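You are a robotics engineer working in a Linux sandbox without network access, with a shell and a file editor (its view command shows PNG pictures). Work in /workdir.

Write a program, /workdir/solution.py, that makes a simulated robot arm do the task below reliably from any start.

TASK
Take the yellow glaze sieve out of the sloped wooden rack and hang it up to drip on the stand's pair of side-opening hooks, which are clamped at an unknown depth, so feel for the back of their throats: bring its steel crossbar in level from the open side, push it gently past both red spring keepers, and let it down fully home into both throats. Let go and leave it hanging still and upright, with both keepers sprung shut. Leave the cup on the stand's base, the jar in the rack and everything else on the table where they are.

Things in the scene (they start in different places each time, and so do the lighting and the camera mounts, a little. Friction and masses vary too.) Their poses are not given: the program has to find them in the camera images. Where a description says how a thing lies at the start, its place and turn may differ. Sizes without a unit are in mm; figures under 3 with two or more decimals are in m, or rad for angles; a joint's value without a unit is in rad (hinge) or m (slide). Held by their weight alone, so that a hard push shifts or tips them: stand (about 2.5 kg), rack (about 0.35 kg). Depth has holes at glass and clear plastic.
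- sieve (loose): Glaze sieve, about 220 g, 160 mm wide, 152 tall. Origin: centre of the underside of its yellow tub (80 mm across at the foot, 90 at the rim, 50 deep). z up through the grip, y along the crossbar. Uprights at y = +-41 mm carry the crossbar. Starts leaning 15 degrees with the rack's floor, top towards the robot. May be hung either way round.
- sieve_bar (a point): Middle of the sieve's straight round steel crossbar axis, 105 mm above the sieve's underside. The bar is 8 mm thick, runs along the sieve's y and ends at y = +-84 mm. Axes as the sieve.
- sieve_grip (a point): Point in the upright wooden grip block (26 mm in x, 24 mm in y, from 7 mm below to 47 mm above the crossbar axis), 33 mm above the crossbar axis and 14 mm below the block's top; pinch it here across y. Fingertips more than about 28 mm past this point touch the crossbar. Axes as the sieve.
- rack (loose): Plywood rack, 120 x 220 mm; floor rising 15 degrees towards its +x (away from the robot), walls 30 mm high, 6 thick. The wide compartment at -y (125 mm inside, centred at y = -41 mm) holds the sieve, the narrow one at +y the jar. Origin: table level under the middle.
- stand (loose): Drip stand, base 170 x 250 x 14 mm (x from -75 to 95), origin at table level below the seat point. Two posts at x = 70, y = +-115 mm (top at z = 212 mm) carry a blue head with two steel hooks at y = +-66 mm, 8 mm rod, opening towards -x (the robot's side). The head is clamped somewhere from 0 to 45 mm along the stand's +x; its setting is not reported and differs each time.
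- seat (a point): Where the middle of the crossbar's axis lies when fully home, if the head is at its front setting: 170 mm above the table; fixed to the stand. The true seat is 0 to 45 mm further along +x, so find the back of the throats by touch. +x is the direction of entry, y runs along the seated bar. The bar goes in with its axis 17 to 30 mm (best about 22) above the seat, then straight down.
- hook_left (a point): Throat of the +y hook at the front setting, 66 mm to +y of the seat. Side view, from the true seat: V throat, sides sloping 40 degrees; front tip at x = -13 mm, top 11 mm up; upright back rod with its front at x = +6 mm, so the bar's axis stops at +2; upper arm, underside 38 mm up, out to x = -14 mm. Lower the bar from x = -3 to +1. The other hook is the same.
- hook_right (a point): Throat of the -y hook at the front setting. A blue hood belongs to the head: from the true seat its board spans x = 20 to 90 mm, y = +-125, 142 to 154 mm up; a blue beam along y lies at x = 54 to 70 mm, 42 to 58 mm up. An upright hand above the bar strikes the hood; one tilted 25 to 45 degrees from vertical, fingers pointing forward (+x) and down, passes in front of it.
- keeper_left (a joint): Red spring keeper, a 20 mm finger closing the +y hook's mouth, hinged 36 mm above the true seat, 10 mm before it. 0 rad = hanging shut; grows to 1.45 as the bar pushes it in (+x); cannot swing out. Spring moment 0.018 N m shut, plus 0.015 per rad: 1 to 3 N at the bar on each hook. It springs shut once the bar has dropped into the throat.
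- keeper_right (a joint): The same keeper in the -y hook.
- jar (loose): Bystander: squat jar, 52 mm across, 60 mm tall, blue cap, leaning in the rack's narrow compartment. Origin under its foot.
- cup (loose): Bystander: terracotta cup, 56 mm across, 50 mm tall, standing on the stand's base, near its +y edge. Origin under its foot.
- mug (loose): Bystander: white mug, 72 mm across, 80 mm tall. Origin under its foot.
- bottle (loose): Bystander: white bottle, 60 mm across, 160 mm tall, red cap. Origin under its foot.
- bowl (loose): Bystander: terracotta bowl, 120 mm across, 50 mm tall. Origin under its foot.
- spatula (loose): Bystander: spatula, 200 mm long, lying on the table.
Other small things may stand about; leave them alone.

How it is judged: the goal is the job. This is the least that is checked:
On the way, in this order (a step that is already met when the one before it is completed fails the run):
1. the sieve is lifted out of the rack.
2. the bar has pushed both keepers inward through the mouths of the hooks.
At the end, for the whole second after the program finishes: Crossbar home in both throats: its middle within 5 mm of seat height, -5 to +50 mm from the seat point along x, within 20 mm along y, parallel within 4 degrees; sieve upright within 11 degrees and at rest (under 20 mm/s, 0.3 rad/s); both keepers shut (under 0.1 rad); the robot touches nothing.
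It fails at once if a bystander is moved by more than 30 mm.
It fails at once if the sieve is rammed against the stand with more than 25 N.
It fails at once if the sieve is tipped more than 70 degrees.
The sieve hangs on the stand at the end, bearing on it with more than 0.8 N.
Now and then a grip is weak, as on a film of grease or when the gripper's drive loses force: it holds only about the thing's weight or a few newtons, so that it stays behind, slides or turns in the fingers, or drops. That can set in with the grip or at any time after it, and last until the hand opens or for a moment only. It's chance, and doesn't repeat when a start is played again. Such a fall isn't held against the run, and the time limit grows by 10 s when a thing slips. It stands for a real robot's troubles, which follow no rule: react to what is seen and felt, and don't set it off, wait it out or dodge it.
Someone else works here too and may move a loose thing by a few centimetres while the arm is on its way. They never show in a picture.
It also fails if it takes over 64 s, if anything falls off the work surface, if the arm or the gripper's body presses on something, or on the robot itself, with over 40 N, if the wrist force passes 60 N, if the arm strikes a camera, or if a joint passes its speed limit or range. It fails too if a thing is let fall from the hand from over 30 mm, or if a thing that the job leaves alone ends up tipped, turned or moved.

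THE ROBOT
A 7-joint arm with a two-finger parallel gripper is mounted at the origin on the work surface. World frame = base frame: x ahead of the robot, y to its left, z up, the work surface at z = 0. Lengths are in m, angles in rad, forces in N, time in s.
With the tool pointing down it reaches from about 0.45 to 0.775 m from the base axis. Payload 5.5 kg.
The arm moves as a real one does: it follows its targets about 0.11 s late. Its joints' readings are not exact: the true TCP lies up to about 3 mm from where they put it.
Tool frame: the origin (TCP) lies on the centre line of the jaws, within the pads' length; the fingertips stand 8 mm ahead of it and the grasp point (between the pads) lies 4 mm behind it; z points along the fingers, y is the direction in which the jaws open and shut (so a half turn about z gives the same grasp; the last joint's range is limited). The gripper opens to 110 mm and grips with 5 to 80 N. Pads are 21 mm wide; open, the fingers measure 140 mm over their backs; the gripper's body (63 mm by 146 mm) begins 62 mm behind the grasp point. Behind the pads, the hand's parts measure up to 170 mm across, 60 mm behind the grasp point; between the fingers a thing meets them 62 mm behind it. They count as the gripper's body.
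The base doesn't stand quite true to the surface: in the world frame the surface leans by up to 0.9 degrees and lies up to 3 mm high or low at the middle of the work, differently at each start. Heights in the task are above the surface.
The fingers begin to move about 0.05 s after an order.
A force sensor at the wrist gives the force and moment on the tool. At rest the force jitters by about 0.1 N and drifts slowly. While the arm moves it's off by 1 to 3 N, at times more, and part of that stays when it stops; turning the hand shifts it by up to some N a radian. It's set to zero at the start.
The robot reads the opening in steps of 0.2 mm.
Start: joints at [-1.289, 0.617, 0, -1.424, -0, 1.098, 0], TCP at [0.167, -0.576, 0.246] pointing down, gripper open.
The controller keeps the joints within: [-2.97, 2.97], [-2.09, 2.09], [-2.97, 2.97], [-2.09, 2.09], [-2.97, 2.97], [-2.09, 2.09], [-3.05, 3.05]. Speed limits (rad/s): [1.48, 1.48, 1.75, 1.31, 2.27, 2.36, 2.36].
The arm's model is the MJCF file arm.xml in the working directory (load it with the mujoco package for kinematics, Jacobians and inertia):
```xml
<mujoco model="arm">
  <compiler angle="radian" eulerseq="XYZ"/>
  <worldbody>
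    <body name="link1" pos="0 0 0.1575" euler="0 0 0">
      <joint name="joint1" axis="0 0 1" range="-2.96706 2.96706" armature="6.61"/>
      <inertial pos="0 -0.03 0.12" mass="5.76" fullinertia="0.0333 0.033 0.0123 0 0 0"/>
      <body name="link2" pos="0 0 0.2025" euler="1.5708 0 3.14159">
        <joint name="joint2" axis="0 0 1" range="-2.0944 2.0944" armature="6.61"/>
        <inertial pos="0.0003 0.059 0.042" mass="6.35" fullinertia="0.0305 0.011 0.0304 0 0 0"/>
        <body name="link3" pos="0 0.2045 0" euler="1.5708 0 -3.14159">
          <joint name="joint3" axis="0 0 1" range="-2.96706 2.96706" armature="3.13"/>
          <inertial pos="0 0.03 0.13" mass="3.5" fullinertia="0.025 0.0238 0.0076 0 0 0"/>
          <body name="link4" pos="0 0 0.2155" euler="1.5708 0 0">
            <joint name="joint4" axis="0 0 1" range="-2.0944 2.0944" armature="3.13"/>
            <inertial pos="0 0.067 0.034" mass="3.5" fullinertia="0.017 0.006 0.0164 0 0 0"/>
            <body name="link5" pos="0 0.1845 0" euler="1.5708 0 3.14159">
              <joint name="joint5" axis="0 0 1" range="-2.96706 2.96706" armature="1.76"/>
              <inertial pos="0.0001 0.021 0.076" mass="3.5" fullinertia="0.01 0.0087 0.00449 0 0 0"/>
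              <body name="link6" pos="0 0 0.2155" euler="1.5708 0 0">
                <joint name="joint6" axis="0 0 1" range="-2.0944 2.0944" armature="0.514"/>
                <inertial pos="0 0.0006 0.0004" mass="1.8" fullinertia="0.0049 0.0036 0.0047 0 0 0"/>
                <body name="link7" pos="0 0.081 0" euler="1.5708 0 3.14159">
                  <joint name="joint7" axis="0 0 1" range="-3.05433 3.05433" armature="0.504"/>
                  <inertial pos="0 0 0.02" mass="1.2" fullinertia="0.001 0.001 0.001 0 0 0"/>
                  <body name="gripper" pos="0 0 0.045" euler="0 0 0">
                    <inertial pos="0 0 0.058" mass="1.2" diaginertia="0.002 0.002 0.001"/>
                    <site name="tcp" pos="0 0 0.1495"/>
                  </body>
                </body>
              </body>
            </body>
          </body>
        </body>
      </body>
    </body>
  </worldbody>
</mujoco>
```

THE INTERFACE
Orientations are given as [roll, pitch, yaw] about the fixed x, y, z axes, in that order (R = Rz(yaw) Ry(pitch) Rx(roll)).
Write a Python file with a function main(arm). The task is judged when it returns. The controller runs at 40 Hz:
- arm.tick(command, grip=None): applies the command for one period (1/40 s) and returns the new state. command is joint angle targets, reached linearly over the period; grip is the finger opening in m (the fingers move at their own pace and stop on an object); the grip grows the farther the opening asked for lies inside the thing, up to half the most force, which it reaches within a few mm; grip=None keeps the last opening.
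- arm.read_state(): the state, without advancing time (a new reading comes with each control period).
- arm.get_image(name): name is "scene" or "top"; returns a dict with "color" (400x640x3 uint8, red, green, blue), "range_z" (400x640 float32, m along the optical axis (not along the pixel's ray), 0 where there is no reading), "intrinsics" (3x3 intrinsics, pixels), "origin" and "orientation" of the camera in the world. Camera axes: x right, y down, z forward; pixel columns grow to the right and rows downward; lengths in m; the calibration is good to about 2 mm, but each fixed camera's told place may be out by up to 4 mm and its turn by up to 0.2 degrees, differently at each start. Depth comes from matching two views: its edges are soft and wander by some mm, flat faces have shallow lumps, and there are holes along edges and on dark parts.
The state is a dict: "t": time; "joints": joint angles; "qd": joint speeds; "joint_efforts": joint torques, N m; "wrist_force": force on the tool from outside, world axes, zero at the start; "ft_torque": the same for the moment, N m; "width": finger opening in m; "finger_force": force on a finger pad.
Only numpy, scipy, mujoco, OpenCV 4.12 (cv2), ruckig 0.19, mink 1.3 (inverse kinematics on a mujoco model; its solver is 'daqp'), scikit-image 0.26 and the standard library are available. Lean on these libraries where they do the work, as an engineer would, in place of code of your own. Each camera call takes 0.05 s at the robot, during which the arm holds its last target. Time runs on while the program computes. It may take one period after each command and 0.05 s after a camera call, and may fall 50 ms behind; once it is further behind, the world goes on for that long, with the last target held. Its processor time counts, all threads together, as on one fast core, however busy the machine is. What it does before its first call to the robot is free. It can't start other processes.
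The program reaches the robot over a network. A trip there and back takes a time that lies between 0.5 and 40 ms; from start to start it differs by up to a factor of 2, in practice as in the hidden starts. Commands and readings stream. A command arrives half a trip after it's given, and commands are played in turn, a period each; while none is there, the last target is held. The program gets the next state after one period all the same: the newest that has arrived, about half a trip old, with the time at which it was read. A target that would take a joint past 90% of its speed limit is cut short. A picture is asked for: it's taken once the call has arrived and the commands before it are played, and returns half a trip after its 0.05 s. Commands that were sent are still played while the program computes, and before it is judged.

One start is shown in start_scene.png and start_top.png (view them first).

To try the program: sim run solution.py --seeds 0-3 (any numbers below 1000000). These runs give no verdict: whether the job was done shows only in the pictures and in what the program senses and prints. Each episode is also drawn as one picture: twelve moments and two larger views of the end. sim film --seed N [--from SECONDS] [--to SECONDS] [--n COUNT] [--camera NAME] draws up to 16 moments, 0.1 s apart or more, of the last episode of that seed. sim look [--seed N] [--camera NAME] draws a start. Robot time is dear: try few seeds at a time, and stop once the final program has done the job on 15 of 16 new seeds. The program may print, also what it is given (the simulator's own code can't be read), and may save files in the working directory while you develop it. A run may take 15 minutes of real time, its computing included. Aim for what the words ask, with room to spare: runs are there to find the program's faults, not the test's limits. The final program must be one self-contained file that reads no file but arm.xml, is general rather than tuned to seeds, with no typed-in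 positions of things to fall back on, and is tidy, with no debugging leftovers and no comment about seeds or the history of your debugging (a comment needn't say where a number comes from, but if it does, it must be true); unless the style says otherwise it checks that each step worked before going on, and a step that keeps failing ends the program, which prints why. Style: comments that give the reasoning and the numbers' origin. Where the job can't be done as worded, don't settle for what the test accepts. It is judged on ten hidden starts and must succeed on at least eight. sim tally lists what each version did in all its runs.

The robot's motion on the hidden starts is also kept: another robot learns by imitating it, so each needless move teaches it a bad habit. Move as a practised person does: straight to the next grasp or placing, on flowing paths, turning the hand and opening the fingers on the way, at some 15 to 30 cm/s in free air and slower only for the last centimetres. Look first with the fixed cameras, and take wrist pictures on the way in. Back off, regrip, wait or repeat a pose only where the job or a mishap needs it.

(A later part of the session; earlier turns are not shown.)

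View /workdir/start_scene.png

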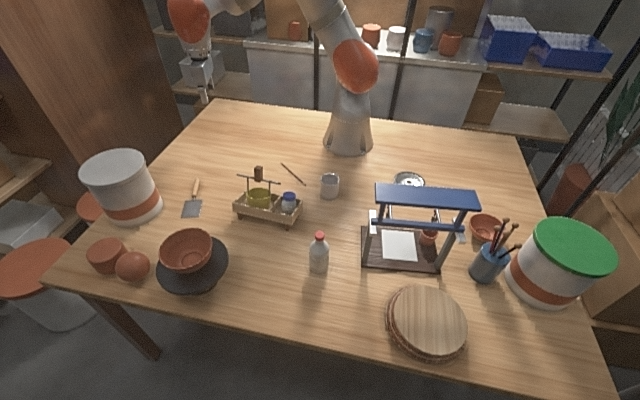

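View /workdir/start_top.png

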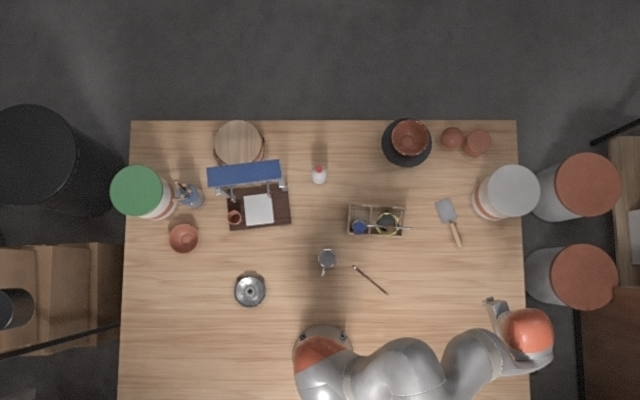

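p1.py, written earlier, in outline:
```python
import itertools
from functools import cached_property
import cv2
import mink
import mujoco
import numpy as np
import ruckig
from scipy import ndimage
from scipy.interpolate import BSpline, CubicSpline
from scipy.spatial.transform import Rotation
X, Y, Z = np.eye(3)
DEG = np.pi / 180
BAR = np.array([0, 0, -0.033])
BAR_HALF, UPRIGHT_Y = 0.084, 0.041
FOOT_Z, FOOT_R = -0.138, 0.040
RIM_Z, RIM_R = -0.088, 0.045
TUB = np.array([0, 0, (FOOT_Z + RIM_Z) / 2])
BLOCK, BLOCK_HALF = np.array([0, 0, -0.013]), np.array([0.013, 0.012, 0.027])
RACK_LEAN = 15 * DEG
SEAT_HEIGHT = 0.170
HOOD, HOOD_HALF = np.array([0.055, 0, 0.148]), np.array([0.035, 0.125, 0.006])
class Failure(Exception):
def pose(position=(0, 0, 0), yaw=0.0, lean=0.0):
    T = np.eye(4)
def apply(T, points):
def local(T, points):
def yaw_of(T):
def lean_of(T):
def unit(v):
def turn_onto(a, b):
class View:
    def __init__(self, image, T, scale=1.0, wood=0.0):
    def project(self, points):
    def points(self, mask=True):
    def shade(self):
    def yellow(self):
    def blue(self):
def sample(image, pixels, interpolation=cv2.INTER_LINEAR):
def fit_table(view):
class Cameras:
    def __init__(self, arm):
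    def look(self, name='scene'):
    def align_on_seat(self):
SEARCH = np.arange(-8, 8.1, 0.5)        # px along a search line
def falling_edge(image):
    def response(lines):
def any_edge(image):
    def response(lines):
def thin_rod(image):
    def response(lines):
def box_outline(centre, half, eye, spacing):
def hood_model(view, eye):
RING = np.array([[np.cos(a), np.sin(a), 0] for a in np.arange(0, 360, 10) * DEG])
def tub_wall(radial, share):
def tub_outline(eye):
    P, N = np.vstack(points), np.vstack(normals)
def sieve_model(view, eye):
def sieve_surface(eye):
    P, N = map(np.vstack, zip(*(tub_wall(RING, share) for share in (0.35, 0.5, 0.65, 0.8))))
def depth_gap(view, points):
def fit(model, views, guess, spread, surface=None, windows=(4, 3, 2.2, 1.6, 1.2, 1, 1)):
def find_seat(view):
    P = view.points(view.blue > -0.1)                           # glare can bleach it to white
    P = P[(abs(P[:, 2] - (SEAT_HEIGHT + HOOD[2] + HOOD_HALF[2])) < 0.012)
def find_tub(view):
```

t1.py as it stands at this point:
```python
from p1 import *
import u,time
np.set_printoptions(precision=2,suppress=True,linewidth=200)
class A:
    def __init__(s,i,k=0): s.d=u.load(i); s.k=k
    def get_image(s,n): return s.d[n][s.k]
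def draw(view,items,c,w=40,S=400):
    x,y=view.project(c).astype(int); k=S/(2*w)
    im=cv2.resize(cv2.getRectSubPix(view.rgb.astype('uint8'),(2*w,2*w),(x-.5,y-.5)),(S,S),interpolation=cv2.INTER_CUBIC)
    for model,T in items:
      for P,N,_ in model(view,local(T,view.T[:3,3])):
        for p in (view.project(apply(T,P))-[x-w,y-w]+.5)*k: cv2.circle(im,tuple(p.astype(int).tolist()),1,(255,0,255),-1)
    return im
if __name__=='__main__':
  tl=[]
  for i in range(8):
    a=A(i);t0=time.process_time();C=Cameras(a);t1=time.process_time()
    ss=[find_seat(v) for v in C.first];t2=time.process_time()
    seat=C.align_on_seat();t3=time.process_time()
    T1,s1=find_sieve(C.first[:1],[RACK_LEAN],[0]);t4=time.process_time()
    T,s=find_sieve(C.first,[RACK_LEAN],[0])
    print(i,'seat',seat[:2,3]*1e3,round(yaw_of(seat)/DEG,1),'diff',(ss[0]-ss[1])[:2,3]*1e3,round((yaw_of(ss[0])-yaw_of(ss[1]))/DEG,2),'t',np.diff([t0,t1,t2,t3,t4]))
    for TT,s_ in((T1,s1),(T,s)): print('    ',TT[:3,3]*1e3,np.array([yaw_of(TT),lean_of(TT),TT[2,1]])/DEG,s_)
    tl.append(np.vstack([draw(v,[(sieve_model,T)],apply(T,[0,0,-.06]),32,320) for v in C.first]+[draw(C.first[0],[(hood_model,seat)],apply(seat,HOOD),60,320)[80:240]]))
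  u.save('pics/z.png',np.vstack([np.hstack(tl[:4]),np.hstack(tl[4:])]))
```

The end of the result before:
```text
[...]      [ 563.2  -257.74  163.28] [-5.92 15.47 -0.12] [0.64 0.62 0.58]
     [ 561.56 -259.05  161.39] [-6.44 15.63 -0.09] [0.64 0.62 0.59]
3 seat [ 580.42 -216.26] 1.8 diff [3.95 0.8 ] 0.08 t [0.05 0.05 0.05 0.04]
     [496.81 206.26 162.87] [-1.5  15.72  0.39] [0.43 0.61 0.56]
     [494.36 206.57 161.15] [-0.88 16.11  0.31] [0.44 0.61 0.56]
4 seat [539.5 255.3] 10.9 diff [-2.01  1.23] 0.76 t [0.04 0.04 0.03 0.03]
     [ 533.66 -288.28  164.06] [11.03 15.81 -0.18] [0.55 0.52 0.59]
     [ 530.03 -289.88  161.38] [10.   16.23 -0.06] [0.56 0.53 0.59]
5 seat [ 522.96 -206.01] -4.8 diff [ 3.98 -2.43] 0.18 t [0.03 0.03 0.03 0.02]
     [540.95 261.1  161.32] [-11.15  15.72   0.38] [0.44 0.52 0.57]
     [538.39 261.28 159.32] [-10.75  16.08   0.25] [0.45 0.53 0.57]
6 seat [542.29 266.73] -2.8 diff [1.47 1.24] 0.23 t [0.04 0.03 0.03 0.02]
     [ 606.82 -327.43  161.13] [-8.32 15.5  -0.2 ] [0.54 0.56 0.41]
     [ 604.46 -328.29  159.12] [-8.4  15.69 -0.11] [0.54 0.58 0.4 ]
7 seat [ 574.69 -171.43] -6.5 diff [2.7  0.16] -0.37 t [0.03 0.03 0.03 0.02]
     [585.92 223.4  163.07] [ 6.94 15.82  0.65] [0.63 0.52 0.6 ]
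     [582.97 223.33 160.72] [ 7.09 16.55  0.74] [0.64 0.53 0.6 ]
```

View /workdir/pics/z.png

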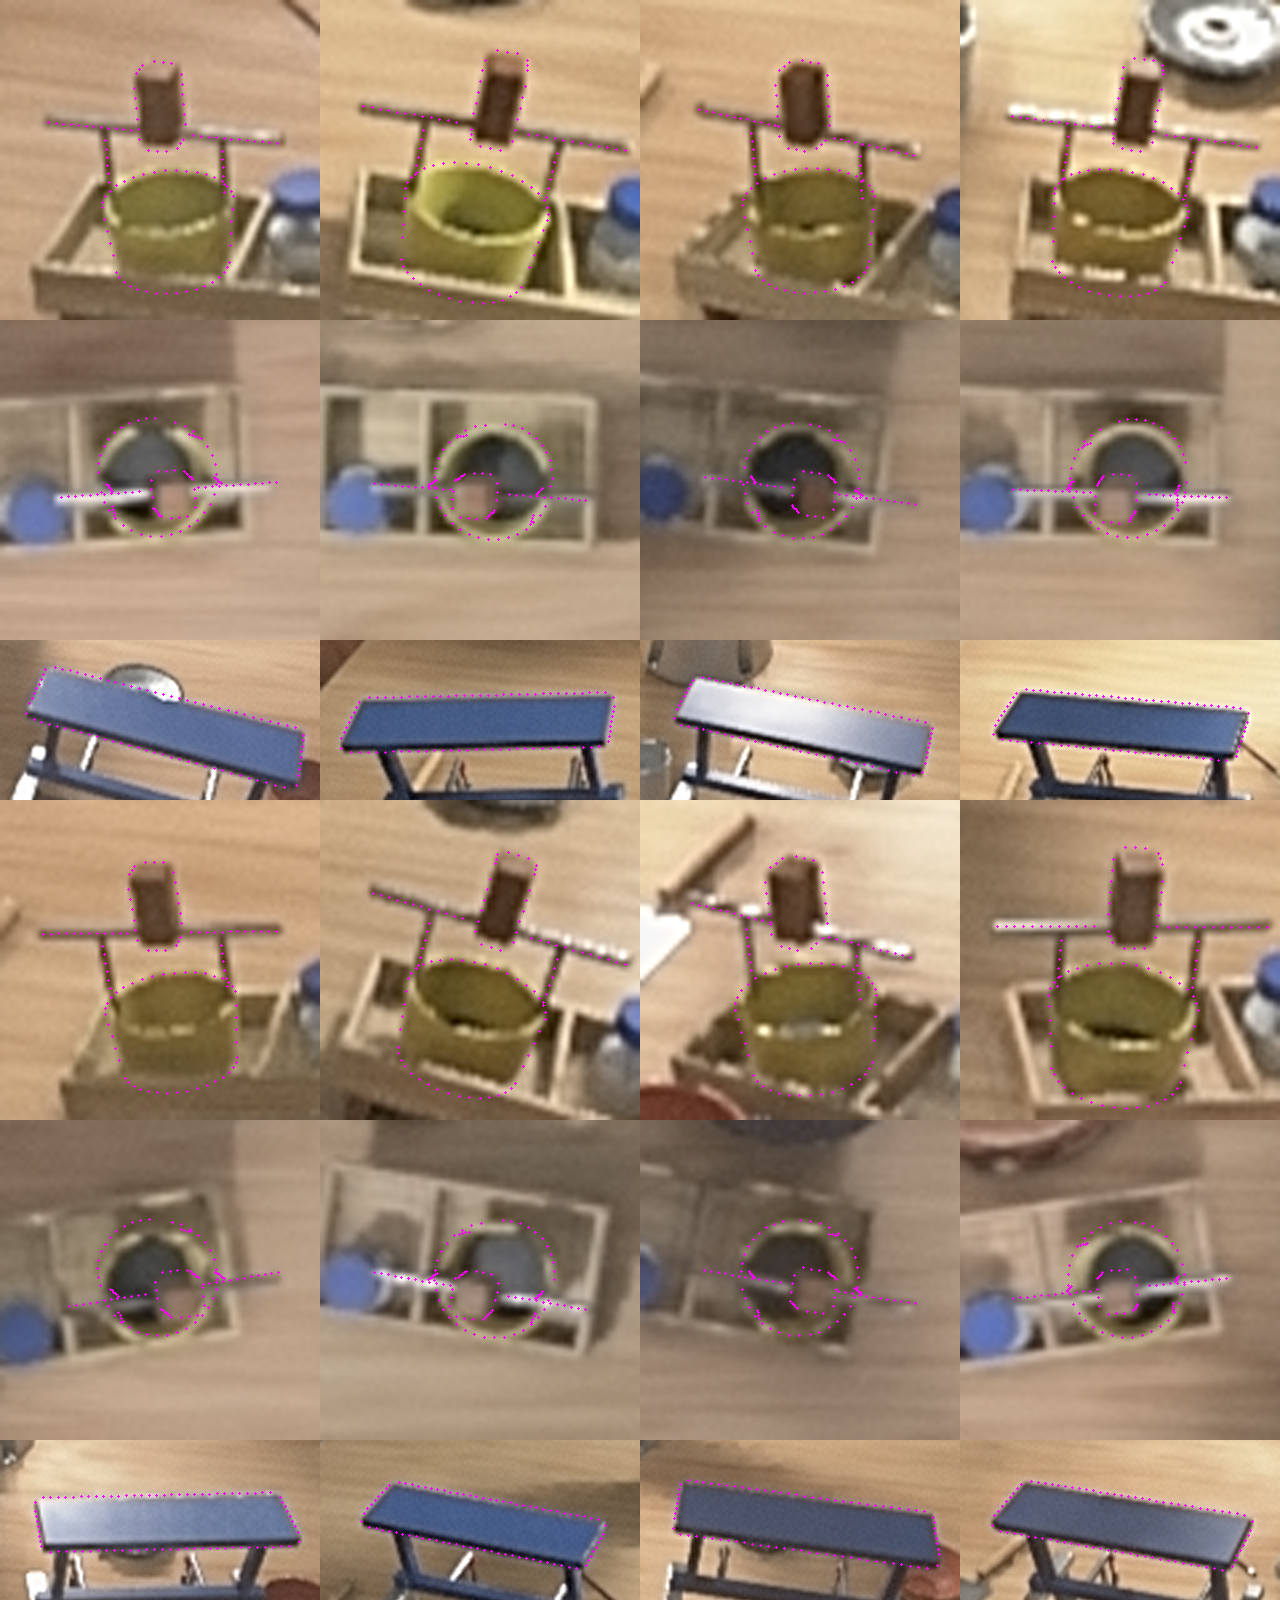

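```bash
cd /workdir; cat > t2.py <<'E'
import p1
from t1 import *
def sharp(view,eye):
    P,N=box_outline(HOOD,HOOD_HALF,eye,0.008)
    return [(P,N,falling_edge(-view.shade[...,0]))]
def sharp2(view,eye):
    P,N=box_outline(HOOD,HOOD_HALF,eye,0.008)
    return [(P,N,falling_edge((view.rgb[...,2]-1.6*view.rgb[...,0])/100))]
for i in range(8):
    C=Cameras(A(i));ss=[find_seat(v) for v in C.first]
    out=[]
    for m in (hood_model,sharp,sharp2):
        r=[fit(m,[v],s,[.02,.02,1e-6,1e-6,1e-6,.1],None,(2,1.5,1,1,1,1,1,1))[0] for v,s in zip(C.first,ss)]
        out.append(np.r_[(apply(r[0],HOOD)-apply(r[1],HOOD))[:2]*1e3,(yaw_of(r[0])-yaw_of(r[1]))/DEG])
    o=p1.hood_model;p1.hood_model=sharp2
    C.align_on_seat();p1.hood_model=o;T,_=find_sieve(C.first,[RACK_LEAN],[0])
    T2,_=fit(sieve_model,C.first,T,[.02,.02,.02,DEG,DEG,.3],None,(1,)*20)
    T3,_=fit(sieve_model,C.first[:1],T,[.02,.02,.02,DEG,DEG,.3],sieve_surface,(1,)*20)
    print(i,*out,np.array([T2[2,3],T3[2,3]])*1e3)
E
OMP_NUM_THREADS=1 python t2.py; python -c "
import cv2
a=cv2.imread('start_scene.png')[20:120,150:250];b=cv2.imread('start_top.png')[280:380,460:560]
cv2.imwrite('pics/g.png',cv2.resize(cv2.hconcat([a,b]),None,fx=6,fy=6,interpolation=2))"
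```

View /workdir/pics/g.png

```text
0 [-3.19 -1.22 -0.08] [-4.38 -1.1  -0.37] [-3.98 -0.98 -0.62] [158.33 161.79]
1 [ 4.87 -8.89 -0.24] [10.07 -6.07 -3.16] [ 5.31 -8.78 -0.46] [152.18 162.65]
2 [-7.   -0.96 -0.7 ] [-8.83 -1.56  0.79] [-8.39 -1.58 -0.37] [156.86 162.75]
3 [3.99 0.82 0.08] [3.37 2.16 0.22] [4.09 2.29 0.08] [159.64 162.3 ]
4 [-2.25  2.05  0.57] [-4.5   0.38 -0.59] [-3.75  0.59 -0.32] [156.3 163.3]
5 [ 4.09 -2.31  0.21] [ 8.64 -1.05 -1.01] [ 8.38 -1.78 -0.86] [161.76 161.01]
6 [ 1.47  1.44 -0.1 ] [2.67 0.52 0.11] [ 2.01  1.8  -0.15] [155.18 160.84]
7 [ 2.67 -0.17 -0.52] [ 3.02 -0.05  0.3 ] [3.23 0.25 0.01] [159.72 162.38]
```

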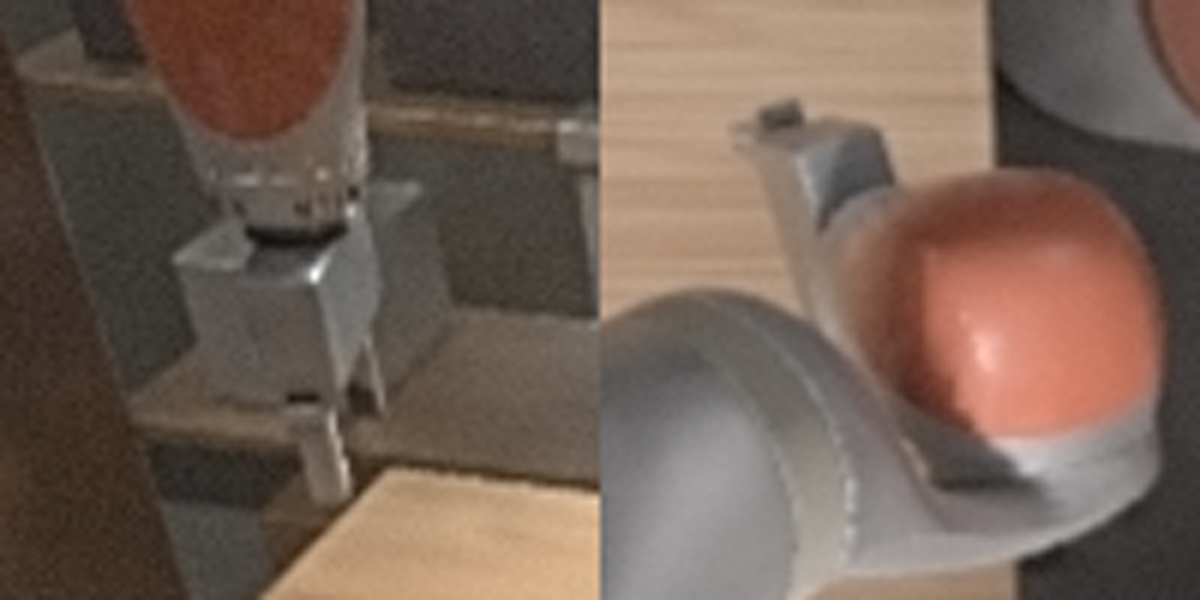

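```bash
cd /workdir; cat > p2.py <<'E'


# ---------------------------------------------------------------- the arm
# The hand's frame lies at the grasp point, with z up along the hand and y across the jaws, so
# that pose(p, yaw, lean) is a hand whose fingers point down and forward.

PERIOD = 0.025
HAND_TO_TCP = pose(-0.004 * Z, lean=np.pi)
JOINT_RANGE = np.array([2.97, 2.09, 2.97, 2.09, 2.97, 2.09, 3.05])
JOINT_SPEED = np.array([1.48, 1.48, 1.75, 1.31, 2.27, 2.36, 2.36])
SHOULDER, WRIST_BACK = 0.36 * Z, 0.2715         # arm.xml; the latter from the grasp point
NEAREST_WRIST = 0.421                           # arm.xml: the elbow's limit is met at 0.412


def lean_within_reach(position, yaw, lean):
    """The lean, reduced where it would fold the wrist too close to the shoulder."""
    d = np.asarray(position) - SHOULDER
    ahead = d[0] * np.cos(yaw) + d[1] * np.sin(yaw)
    sine = (d @ d + WRIST_BACK ** 2 - NEAREST_WRIST ** 2) / (2 * WRIST_BACK * np.hypot(ahead, d[2]))
    return min(lean, np.arcsin(np.clip(sine, -1, 1)) + np.arctan2(d[2], ahead))


class Robot:
    def __init__(self):
        model = mujoco.MjModel.from_xml_path('arm.xml')
        self.configuration = mink.Configuration(model)
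        self.reach = mink.FrameTask('tcp', 'site', position_cost=1.0, orientation_cost=0.3)
        # The spare freedom goes to keeping the elbow up.
        self.elbow = mink.PostureTask(model, cost=0.003 * np.eye(7)[2])
        self.elbow.set_target(np.zeros(7))

    def connect(self, arm, table):
        self.arm, self.table = arm, table
        self.state = arm.read_state()
        self.q = np.array(self.state['joints'])

    def forward(self, q):
        self.configuration.update(q)
        tcp = self.configuration.get_transform_frame_to_world('tcp', 'site').as_matrix()
        return np.linalg.solve(self.table, tcp) @ np.linalg.inv(HAND_TO_TCP)

    def inverse(self, hand, q):
        self.configuration.update(q)
        self.reach.set_target(mink.SE3.from_matrix(self.table @ hand @ HAND_TO_TCP))
        for _ in range(20):
            step = mink.solve_ik(self.configuration, [self.reach, self.elbow], 1.0, 'daqp',
                                 damping=1e-6, limits=[])
            self.configuration.integrate_inplace(step, 1.0)
            if np.linalg.norm(self.reach.compute_error(self.configuration)) < 2e-4:
                if np.all(abs(self.configuration.q) < JOINT_RANGE - 0.005):
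                    return self.configuration.q
                break
        raise Failure(f'the hand cannot reach {hand[:3, 3].round(3)} at the angle needed')

    @property
    def hand(self):
        """Where the hand is."""
        return self.forward(self.state['joints'])

    @property
    def target(self):
        """Where the hand was last told to be."""
        return self.forward(self.q)

    @property
    def force(self):
        return np.asarray(self.state['wrist_force']) @ self.table[:3, :3]

    def tick(self, q=None, grip=None):
        self.q = self.q if q is None else q
        self.state = self.arm.tick(self.q, grip)

    def servo(self, hand):
        self.tick(self.inverse(hand, self.q))

    def plan(self, corners, speed):
        """Joint targets for one flowing move to the last pose, rounding off those before it."""
        control = np.array([[*T[:3, 3], yaw_of(T), lean_of(T)] for T in [self.target, *corners]])
        degree = min(2, len(corners))
        knots = np.r_[[0] * degree, np.linspace(0, 1, len(control) - degree + 1), [1] * degree]
        curve = BSpline(knots, control, degree)(np.linspace(0, 1, 400))
        # Solve the joints every 15 mm; a radian of turn counts as 0.15 m.
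        steps = np.linalg.norm(np.diff(curve, axis=0) * [1, 1, 1, 0.15, 0.15], axis=1) + 1e-9
        length = np.r_[0, np.cumsum(steps)]
        stations = np.linspace(0, length[-1], int(length[-1] / 0.015) + 3)
        joints = [self.q]
        for *p, yaw, lean in CubicSpline(length, curve)(stations[1:]):
            joints.append(self.inverse(pose(p, yaw, lean_within_reach(p, yaw, lean)), joints[-1]))

        # Each stretch takes its length over the speed, or longer if a joint would pass 60% of
        # its speed limit. Ruckig then eases into and out of that cruise.
        cruise = np.maximum(stations[1] / speed, (abs(np.diff(joints, axis=0)) / (0.6 * JOINT_SPEED)).max(1))
        cruise = ndimage.gaussian_filter1d(ndimage.maximum_filter1d(cruise, 3), 1.5)
        clock = np.r_[0, np.cumsum(cruise)]
        request, timing = ruckig.InputParameter(1), ruckig.Trajectory(1)
        request.current_position, request.target_position = [0], [clock[-1]]
        request.max_velocity, request.max_acceleration, request.max_jerk = [1], [3], [20]
        ruckig.Ruckig(1).calculate(request, timing)
        times = np.arange(PERIOD, timing.duration + PERIOD, PERIOD)
        return CubicSpline(clock, joints)([timing.at_time(min(t, timing.duration))[0][0] for t in times])

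    def follow(self, targets, grip=None, stop=lambda: False):
        """Play a planned move. If stop() comes true, brake along the path and return False."""
        for i, q in enumerate(targets):
            self.tick(q, grip)
            if stop():
                for at in i + np.cumsum([0.75, 0.5, 0.25]):
                    self.tick(np.array([np.interp(at, range(len(targets)), joint) for joint in targets.T]))
                return False
        return True

    def move(self, corners, speed, grip=None, stop=lambda: False):
        return self.follow(self.plan(corners, speed), grip, stop)
E
cat > p3.py <<'E'


# ---------------------------------------------------------------- the job

FREE_SPEED, CARRY_SPEED, NEAR_SPEED = 0.30, 0.25, 0.10
HAND_LEAN = 27 * DEG
JAWS_OPEN, JAWS_SHUT = 0.060, 0.010
HOVER = 0.050
ENTRY_HEIGHT = 0.0225
STANDOFF = 0.040


def shifted(T, offset):
    return pose(offset) @ T


def around_stand(seat, start, end, gap, height):
    a, b = local(seat, start[:3, 3]), local(seat, end[:3, 3])
    corners = []
    for side in np.sign(a[1] - b[1]) * np.array([0.21, -0.21]):
        if (a[1] - side) * (b[1] - side) < 0:
            share = (side - a[1]) / (b[1] - a[1])
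            p = apply(seat, [min(a[0] + share * (b[0] - a[0]), -gap), side, height - SEAT_HEIGHT])
            yaw = yaw_of(start) + share * (yaw_of(end) - yaw_of(start))
            lean = lean_of(start) + share * (lean_of(end) - lean_of(start))
            corners.append(pose(p, yaw, lean_within_reach(p, yaw, lean)))
    return corners


def grasp_for(sieve):
    p, yaw = sieve[:3, 3], yaw_of(sieve)
    return pose(p, yaw, lean_within_reach(p, yaw, lean_of(sieve) + HAND_LEAN))


def hand_for(seat, held, x, z):
    bar, yaw, lean = apply(seat, [x, 0, z]), yaw_of(seat), HAND_LEAN
    for _ in range(3):
        hand = pose(bar, yaw, lean) @ pose(-apply(held, BAR))
        lean = lean_within_reach(hand[:3, 3], yaw, HAND_LEAN)
    return hand
E
cat > t3.py <<'E'
exec(open('p1.py').read()+open('p2.py').read()+open('p3.py').read())
import time
np.set_printoptions(precision=2,suppress=True,linewidth=200)
cases=[(588,266,-11,531,-235,4),(602,-273,11,550,270,-5),(535,176,-10,561,-259,-6),(580,-216,2,494,206,-1),(539,255,11,530,-289,10),(523,-206,-5,538,261,-11),(542,267,-3,604,-328,-8),(575,-171,-6,583,223,7),(510,-170,12,480,200,12),(510,170,-12,620,-200,-12),(510,-170,-12,480,200,-12)]
for c in cases:
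    r=Robot();r.table=np.eye(4);r.q=np.array([-1.289,.617,0,-1.424,0,1.098,0])
    seat=pose([c[0]/1e3,c[1]/1e3,.17],c[2]*DEG);sv=pose([c[3]/1e3,c[4]/1e3,.16],c[5]*DEG,15*DEG)
    g=grasp_for(sv);h=shifted(g,HOVER*Z);held=np.linalg.inv(g)@sv;e=hand_for(seat,held,-STANDOFF,ENTRY_HEIGHT)
    print(c,'lean',round(lean_of(g)/DEG),round(lean_of(e)/DEG))
    def go(n,cs,sp):
        t=time.process_time();Q=r.plan(cs,sp);t=time.process_time()-t;r.q=Q[-1]
        print('   ',n,'T',round(len(Q)*.025,2),'cpu',round(t,3),'v',(abs(np.diff(Q,axis=0)).max(0)/.025/JOINT_SPEED),'a',abs(np.diff(Q,2,axis=0)).max(0).round(4)/.025**2,'q',Q[-1])
    try:
        go('app',around_stand(seat,r.target,h,.11,.25)+[h],.3);go('dn ',[g],.1)
        up=shifted(g,.11*Z);go('car',[up]+around_stand(seat,up,e,.05,.27)+[e],.25);go('ins',[hand_for(seat,held,0,.022)],.03)
    except Failure as x: print(x)
E
OMP_NUM_THREADS=1 python t3.py
```

```text
(588, 266, -11, 531, -235, 4) lean 42 27
    app T 2.62 cpu 0.01 v [0.31 0.26 0.03 0.54 0.54 0.3  0.61] a [1.28 1.28 1.44 2.4  3.68 2.24 4.32] q [-0.62  0.47  0.   -2.03  1.51  0.44 -2.06]
    dn  T 1.0 cpu 0.002 v [0.   0.15 0.   0.02 0.23 0.01 0.24] a [0.   0.64 0.   0.16 1.6  0.16 1.76] q [-0.62  0.59  0.   -2.04  1.77  0.45 -2.34]
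    car T 3.58 cpu 0.009 v [0.41 0.34 0.01 0.36 0.55 0.13 0.65] a [ 1.28  1.76  0.32  3.84  9.92  6.08 10.08] q [ 0.61  0.53 -0.   -1.73 -0.59  0.62  1.24]
    ins T 1.83 cpu 0.002 v [0.03 0.03 0.   0.05 0.01 0.   0.03] a [0.16 0.16 0.   0.16 0.16 0.   0.16] q [ 0.55  0.58  0.   -1.64 -0.55  0.63  1.15]
(602, -273, 11, 550, 270, -5) lean 42 27
    app T 3.85 cpu 0.012 v [0.55 0.29 0.03 0.53 0.63 0.22 0.65] a [ 1.92  5.6   1.6   7.36  6.72 11.04  7.36] q [ 0.66  0.53 -0.   -1.92 -1.38  0.48  1.95]
    dn  T 1.0 cpu 0.002 v [0.   0.14 0.   0.02 0.19 0.01 0.21] a [0.   0.64 0.   0.16 1.28 0.16 1.44] q [ 0.66  0.64 -0.   -1.93 -1.59  0.47  2.2 ]
    car T 3.6 cpu 0.01 v [0.37 0.39 0.01 0.4  0.56 0.14 0.66] a [1.44 1.92 0.32 2.08 4.8  3.52 4.64] q [-0.6   0.56 -0.   -1.68  0.57  0.64 -1.22]
    ins T 1.83 cpu 0.002 v [0.03 0.03 0.   0.06 0.01 0.   0.03] a [0.16 0.16 0.   0.16 0.16 0.   0.16] q [-0.55  0.61 -0.   -1.59  0.53  0.65 -1.13]
(535, 176, -10, 561, -259, -6) lean 42 27
    app T 2.78 cpu 0.008 v [0.33 0.24 0.03 0.5  0.58 0.3  0.61] a [1.44 1.28 1.6  2.24 3.84 2.24 4.32] q [-0.56  0.51  0.   -1.97  1.63  0.3  -1.98]
    dn  T 1.0 cpu 0.002 v [0.   0.14 0.   0.02 0.31 0.03 0.31] a [0.   0.64 0.   0.16 2.24 0.32 2.4 ] q [-0.56  0.61 -0.   -1.98  1.97  0.33 -2.34]
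    car T 3.38 cpu 0.008 v [0.44 0.23 0.01 0.14 0.58 0.21 0.63] a [1.76 1.28 0.16 2.08 4.8  3.2  5.12] q [ 0.5   0.36 -0.   -2.01 -0.65  0.48  1.22]
    ins T 1.83 cpu 0.002 v [0.03 0.03 0.   0.05 0.02 0.   0.03] a [0.16 0.16 0.   0.16 0.16 0.   0.16] q [ 0.44  0.42  0.   -1.92 -0.6   0.49  1.11]
(580, -216, 2, 494, 206, -1) lean 29 27
    app T 3.53 cpu 0.012 v [0.56 0.32 0.04 0.57 0.62 0.27 0.61] a [1.92 3.2  1.6  4.48 4.96 6.56 5.6 ] q [ 0.52  0.38 -0.   -2.04 -0.74  0.37  1.19]
    dn  T 1.0 cpu 0.002 v [0.   0.14 0.   0.03 0.26 0.07 0.27] a [0.   0.64 0.   0.16 2.08 0.48 2.24] q [ 0.52  0.49 -0.   -2.06 -1.03  0.29  1.5 ]
    car T 2.53 cpu 0.013 v [0.44 0.33 0.02 0.22 0.49 0.14 0.61] a [1.6  1.6  0.48 2.56 4.   4.64 4.32] q [-0.5   0.43  0.   -1.9   0.55  0.46 -0.98]
    ins T 1.83 cpu 0.003 v [0.02 0.03 0.   0.06 0.02 0.01 0.03] a [0.16 0.16 0.   0.32 0.16 0.   0.16] q [-0.45  0.5  -0.   -1.8   0.49  0.48 -0.88]
(539, 255, 11, 530, -289, 10) lean 42 27
    app T 2.4 cpu 0.015 v [0.29 0.23 0.03 0.5  0.49 0.3  0.6 ] a [1.28 1.28 1.76 2.24 3.36 2.24 4.48] q [-0.74  0.55  0.   -1.9   1.27  0.59 -1.98]
    dn  T 1.0 cpu 0.003 v [0.   0.14 0.   0.02 0.15 0.02 0.17] a [0.   0.64 0.   0.16 0.96 0.16 1.12] q [-0.74  0.65  0.   -1.91  1.44  0.56 -2.18]
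    car T 3.0 cpu 0.018 v [0.43 0.39 0.   0.18 0.5  0.11 0.64] a [1.6  1.76 0.16 2.4  8.32 4.32 8.48] q [ 0.53  0.38 -0.   -1.97 -0.43  0.37  0.71]
    ins T 1.83 cpu 0.003 v [0.02 0.04 0.   0.06 0.02 0.01 0.03] a [0.16 0.16 0.   0.32 0.16 0.   0.16] q [ 0.5   0.45  0.   -1.86 -0.37  0.4   0.63]
(523, -206, -5, 538, 261, -11) lean 42 27
    app T 3.83 cpu 0.02 v [0.56 0.32 0.03 0.57 0.65 0.23 0.68] a [ 2.56  5.92  1.76  8.96 12.64 14.08 13.76] q [ 0.69  0.53 -0.   -1.93 -1.31  0.56  2.  ]
    dn  T 1.0 cpu 0.002 v [0.   0.14 0.   0.02 0.16 0.02 0.18] a [0.   0.64 0.   0.16 1.12 0.16 1.28] q [ 0.69  0.63 -0.   -1.93 -1.49  0.54  2.2 ]
    car T 2.88 cpu 0.008 v [0.44 0.41 0.   0.16 0.47 0.09 0.63] a [1.6  1.92 0.   1.28 3.36 1.6  4.64] q [-0.49  0.32  0.   -2.06  0.52  0.36 -0.85]
    ins T 1.83 cpu 0.001 v [0.02 0.04 0.01 0.06 0.02 0.01 0.03] a [0.16 0.16 0.   0.16 0.16 0.   0.16] q [-0.45  0.39 -0.   -1.96  0.45  0.38 -0.75]
(542, 267, -3, 604, -328, -8) lean 42 27
    app T 2.55 cpu 0.007 v [0.32 0.18 0.03 0.4  0.56 0.28 0.61] a [1.44 0.96 1.6  1.92 4.   2.08 4.48] q [-0.62  0.62  0.   -1.76  1.31  0.33 -1.66]
    dn  T 1.0 cpu 0.002 v [0.   0.12 0.   0.02 0.27 0.01 0.27] a [0.   0.64 0.   0.16 1.92 0.16 1.92] q [-0.62  0.71  0.   -1.77  1.61  0.31 -1.98]
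    car T 3.25 cpu 0.01 v [0.42 0.33 0.   0.23 0.56 0.14 0.6 ] a [1.44 1.6  0.16 2.4  4.   4.   4.32] q [ 0.63  0.43 -0.   -1.89 -0.61  0.52  1.17]
    ins T 1.83 cpu 0.002 v [0.03 0.03 0.   0.06 0.02 0.   0.03] a [0.16 0.16 0.   0.16 0.16 0.   0.16] q [ 0.58  0.49  0.   -1.8  -0.56  0.53  1.07]
(575, -171, -6, 583, 223, 7) lean 42 27
    app T 4.2 cpu 0.014 v [0.53 0.32 0.03 0.57 0.66 0.27 0.64] a [ 2.72  4.    2.08  6.4   8.96 10.24  9.44] q [ 0.46  0.51 -0.   -1.97 -1.75  0.23  2.01]
    dn  T 1.0 cpu 0.002 v [0.   0.14 0.   0.02 0.38 0.04 0.37] a [0.   0.64 0.   0.16 2.88 0.32 3.04] q [ 0.46  0.61  0.   -1.98 -2.17  0.27  2.44]
    car T 3.0 cpu 0.008 v [0.37 0.21 0.02 0.14 0.6  0.08 0.61] a [1.6  0.96 0.32 0.8  4.16 1.44 4.48] q [-0.36  0.38  0.   -1.97  0.34  0.35 -0.55]
    ins T 1.83 cpu 0.002 v [0.01 0.04 0.   0.07 0.02 0.01 0.02] a [0.   0.16 0.   0.32 0.16 0.16 0.16] q [-0.33  0.45 -0.   -1.86  0.29  0.38 -0.47]
(510, -170, 12, 480, 200, 12) lean 23 25
    app T 3.45 cpu 0.011 v [0.58 0.31 0.04 0.56 0.22 0.38 0.2 ] a [2.4  4.96 2.08 6.4  2.4  9.44 2.88] q [ 0.44  0.35 -0.   -2.04 -0.24  0.37  0.44]
    dn  T 1.0 cpu 0.002 v [0.   0.14 0.   0.04 0.11 0.11 0.11] a [0.   0.64 0.   0.16 0.96 0.8  0.96] q [ 0.44  0.46 -0.   -2.06 -0.36  0.25  0.56]
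    car T 2.48 cpu 0.008 v [0.44 0.36 0.02 0.11 0.39 0.3  0.53] a [1.44 1.92 0.48 2.4  3.36 3.04 4.32] q [-0.53  0.31  0.   -2.06  0.6   0.52 -1.22]
    ins T 1.8 cpu 0.001 v [0.02 0.03 0.   0.03 0.02 0.01 0.01] a [0.16 0.16 0.   0.16 0.16 0.   0.  ] q [-0.48  0.36  0.   -2.01  0.67  0.49 -1.24]
(510, 170, -12, 620, -200, -12) lean 42 27
    app T 3.55 cpu 0.008 v [0.35 0.23 0.17 0.48 0.68 0.27 0.64] a [1.6  1.28 1.76 2.24 6.56 2.08 6.72] q [-0.54  0.55  0.24 -1.91  0.19 -0.03 -0.37]
    dn  T 2.55 cpu 0.003 v [0.21 0.07 0.22 0.   1.02 0.05 1.03] a [1.28 0.48 1.6  0.   9.44 0.48 9.92] q [-0.34  0.64 -0.01 -1.92 -0.6  -0.18  0.49]
the hand cannot reach [ 0.56 -0.15  0.26] at the angle needed
(510, -170, -12, 480, 200, -12) lean 29 20
    app T 3.5 cpu 0.015 v [0.58 0.32 0.04 0.58 0.61 0.24 0.63] a [ 1.92  5.76  1.6   8.32  5.76 13.28  6.4 ] q [ 0.57  0.38 -0.   -2.04 -0.81  0.48  1.47]
    dn  T 1.0 cpu 0.002 v [0.   0.14 0.   0.03 0.19 0.07 0.2 ] a [0.   0.64 0.   0.16 1.44 0.48 1.6 ] q [ 0.57  0.49 -0.   -2.06 -1.03  0.41  1.71]
    car T 2.27 cpu 0.007 v [0.48 0.37 0.01 0.11 0.44 0.16 0.56] a [1.92 1.76 0.16 1.76 3.84 2.24 4.16] q [-0.36  0.29  0.   -2.06  0.12  0.45 -0.25]
    ins T 1.85 cpu 0.002 v [0.   0.02 0.   0.   0.05 0.05 0.04] a [0.   0.16 0.   0.   0.32 0.32 0.32] q [-0.36  0.33  0.   -2.06  0.23  0.29 -0.35]
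```

```bash
cd /workdir; python - <<'E'
s=open('p2.py').read()
a=s.index('SHOULDER, WRIST_BACK');b=s.index('class Robot')
s=s[:a]+'''SHOULDER, UPPER_ARM, FOREARM = 0.36 * Z, 0.42, 0.40     # from arm.xml
WRIST_BACK = 0.2715                     # from arm.xml: grasp point to wrist centre
MAX_ELBOW = 2.062                       # 0.03 rad inside the joint's range
MIN_WRIST_BEND = 0.25                   # a straighter wrist has to spin joints 5 and 7 fast


def lean_within_reach(position, yaw, lean):
    """The lean, reduced where it would overfold the elbow or straighten the wrist."""
    leans = np.arange(lean, min(lean, 0) - 0.3, -0.1 * DEG)[::-1]
    up = np.c_[-np.sin(leans) * np.cos(yaw), -np.sin(leans) * np.sin(yaw), np.cos(leans)]
    wrist = np.asarray(position) + WRIST_BACK * up - SHOULDER
    span, out = np.linalg.norm(wrist, axis=1), unit(wrist)
    elbow = np.arccos(np.clip((span ** 2 - UPPER_ARM ** 2 - FOREARM ** 2) / (2 * UPPER_ARM * FOREARM), -1, 1))
    dip = np.arctan2(UPPER_ARM * np.sin(elbow), FOREARM + UPPER_ARM * np.cos(elbow))[:, None]
    forearm = np.cos(dip) * out - np.sin(dip) * unit(Z - out * out[:, 2:])
    bad = (elbow > MAX_ELBOW) | (np.sum(-up * forearm, 1) > np.cos(MIN_WRIST_BEND))
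    return leans[bad.argmax()] if bad.any() else lean


'''+s[b:]
open('p2.py','w').write(s)
E
OMP_NUM_THREADS=1 python t3.py | grep -E "lean|cannot|dn"
cat > logw.py <<'E'

import pickle as _pk
_main=main
class _Log:
    def __init__(s,a): s.a=a; s.L=[]; s.I=[]
    def tick(s,q,grip=None):
        st=s.a.tick(q,grip); s.L.append((np.array(q),grip,st)); return st
    def read_state(s): return s.a.read_state()
    def get_image(s,n):
        im=s.a.get_image(n); s.I.append((len(s.L),n,im)); return im
def main(arm):
    import hashlib
    l=_Log(arm)
    try: _main(l)
    finally:
        h=hashlib.md5(np.asarray(l.I[0][2]['origin']).tobytes()).hexdigest()[:6]
        print('LOG',h,'t',l.L[-1][2]['t'] if l.L else 0)
        _pk.dump((l.L,l.I),open(f'data/l_{h}.pkl','wb'))
E
cat > x.py <<'E'
def main(arm):
    r=Robot();C=Cameras(arm);r.connect(arm,C.table)
    seat=C.align_on_seat();sv,s=find_sieve(C.first,[RACK_LEAN],[0])
    g=grasp_for(sv);h=shifted(g,HOVER*Z)
    r.move(around_stand(seat,r.target,h,.11,.25)+[h],.3,JAWS_OPEN)
    C.look();C.look('top')
    r.move([g],.1)
    for _ in range(25): r.tick(grip=JAWS_SHUT)
    held=np.linalg.inv(g)@sv;e=hand_for(seat,held,-STANDOFF,ENTRY_HEIGHT)
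    up=shifted(g,.11*Z);r.move([up]+around_stand(seat,up,e,.05,.27)+[e],.25)
    C.look();C.look('top');C.look()
    F=[]
    for _ in range(8): r.tick();F.append(r.force)
    f0=np.mean(F,0);x=-STANDOFF
    while x<.012 and (f0-r.force)@seat[:3,0]<7:
        x+=.0004;r.servo(hand_for(seat,held,x,ENTRY_HEIGHT))
    x=local(seat,apply(r.hand@held,BAR))[0]-.003;print('back',x+.003)
    r.move([hand_for(seat,held,x,ENTRY_HEIGHT)],.05)
    z=ENTRY_HEIGHT
    while z>-.01 and (r.force-f0)[2]<5:
        z-=.0004;r.servo(hand_for(seat,held,x,z))
    print('bottom',local(seat,apply(r.hand@held,BAR)))
    for _ in range(10): r.tick()
    for _ in range(15): r.tick(grip=JAWS_OPEN)
    r.move([shifted(r.target,-.04*seat[:3,0]+.05*Z)],.15)
    C.look();C.look('top')
E
cat > run.sh <<'E'
#!/bin/bash
# usage: run.sh seeds parts...
s=$1; shift; cat "$@" logw.py > dev.py
sim run dev.py --seeds $s | tee out.txt
awk '/^seed/{s=$2;sub(":","",s)} /LOG/{system("mv data/l_"$2".pkl data/r"s".pkl")}' out.txt
E
chmod +x run.sh; time bash run.sh 0-2 p1.py p2.py p3.py x.py
```

```text
(588, 266, -11, 531, -235, 4) lean 42 27
    dn  T 1.0 cpu 0.005 v [0.   0.15 0.   0.02 0.23 0.01 0.24] a [0.   0.64 0.   0.16 1.6  0.16 1.76] q [-0.62  0.59  0.   -2.04  1.77  0.45 -2.34]
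(602, -273, 11, 550, 270, -5) lean 42 27
    dn  T 1.0 cpu 0.005 v [0.   0.14 0.   0.02 0.19 0.01 0.21] a [0.   0.64 0.   0.16 1.28 0.16 1.44] q [ 0.66  0.64 -0.   -1.93 -1.59  0.47  2.2 ]
(535, 176, -10, 561, -259, -6) lean 42 27
    dn  T 1.0 cpu 0.005 v [0.   0.14 0.   0.02 0.31 0.03 0.31] a [0.   0.64 0.   0.16 2.24 0.32 2.4 ] q [-0.56  0.61 -0.   -1.98  1.97  0.33 -2.34]
(580, -216, 2, 494, 206, -1) lean 28 27
    dn  T 1.0 cpu 0.004 v [0.   0.14 0.   0.03 0.26 0.07 0.26] a [0.   0.64 0.   0.16 2.08 0.64 2.24] q [ 0.52  0.49 -0.   -2.06 -1.02  0.29  1.48]
(539, 255, 11, 530, -289, 10) lean 42 27
    dn  T 1.0 cpu 0.004 v [0.   0.14 0.   0.02 0.15 0.02 0.17] a [0.   0.64 0.   0.16 0.96 0.16 1.12] q [-0.74  0.65  0.   -1.91  1.44  0.56 -2.18]
(523, -206, -5, 538, 261, -11) lean 42 27
    dn  T 1.0 cpu 0.005 v [0.   0.14 0.   0.02 0.16 0.02 0.18] a [0.   0.64 0.   0.16 1.12 0.16 1.28] q [ 0.69  0.63 -0.   -1.93 -1.49  0.54  2.2 ]
(542, 267, -3, 604, -328, -8) lean 42 27
    dn  T 1.0 cpu 0.004 v [0.   0.12 0.   0.02 0.27 0.01 0.27] a [0.   0.64 0.   0.16 1.92 0.16 1.92] q [-0.62  0.71  0.   -1.77  1.61  0.31 -1.98]
(575, -171, -6, 583, 223, 7) lean 29 27
    dn  T 1.0 cpu 0.005 v [0.01 0.12 0.01 0.03 0.16 0.08 0.17] a [0.   0.64 0.   0.16 1.44 0.64 1.44] q [ 0.43  0.61 -0.01 -1.84 -0.64  0.25  0.9 ]
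(510, -170, 12, 480, 200, 12) lean 22 24
    dn  T 1.0 cpu 0.004 v [0.   0.14 0.   0.04 0.1  0.11 0.11] a [0.   0.64 0.   0.16 0.96 0.8  0.96] q [ 0.44  0.46 -0.   -2.06 -0.35  0.25  0.56]
(510, 170, -12, 620, -200, -12) lean 29 25
    dn  T 1.0 cpu 0.004 v [0.01 0.12 0.02 0.03 0.06 0.09 0.06] a [0.16 0.48 0.16 0.16 0.64 0.64 0.64] q [-0.34  0.65  0.   -1.76  0.25  0.25 -0.35]
(510, -170, -12, 480, 200, -12) lean 28 20
    dn  T 1.0 cpu 0.005 v [0.   0.14 0.   0.03 0.19 0.07 0.2 ] a [0.   0.64 0.   0.16 1.44 0.48 1.6 ] q [ 0.57  0.49 -0.   -2.06 -1.02  0.41  1.69]
seed 0: ran (16.7 s, 0.06 s of it while the program computed)
  peaks (forces smoothed over 0.04 s; joint_speed as a share of its limit): {'wrist_N': 15.14, 'joint_speed': 0.61}
  printed:
    back 0.010285332446871708
    bottom [6.78630188e-03 8.53385871e-05 1.06134777e-03]
    LOG f92cf6 t 15.3
seed 1: ran (17.92 s, 0.06 s of it while the program computed)
  peaks (forces smoothed over 0.04 s; joint_speed as a share of its limit): {'wrist_N': 12.48, 'joint_speed': 0.62}
  printed:
    back 0.01024716626235542
    bottom [ 7.42132722e-03 -1.20794322e-05  6.54340707e-04]
    LOG 77aefe t 16.5167
seed 2: ran (15.42 s, 0.07 s of it while the program computed)
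  peaks (forces smoothed over 0.04 s; joint_speed as a share of its limit): {'wrist_N': 13.22, 'joint_speed': 0.6}
  printed:
    back 0.010436210174660432
    bottom [7.68037257e-03 4.99845623e-05 3.88460029e-03]
    LOG d93d16 t 14.025
seed 0 drawn, picture: /workdir/pics/film_11_0.png
seed 1 drawn, picture: /workdir/pics/film_11_1.png
seed 2 drawn, picture: /workdir/pics/film_11_2.png
3 run

real	0m30.145s
user	0m0.043s
sys	0m0.024s
```

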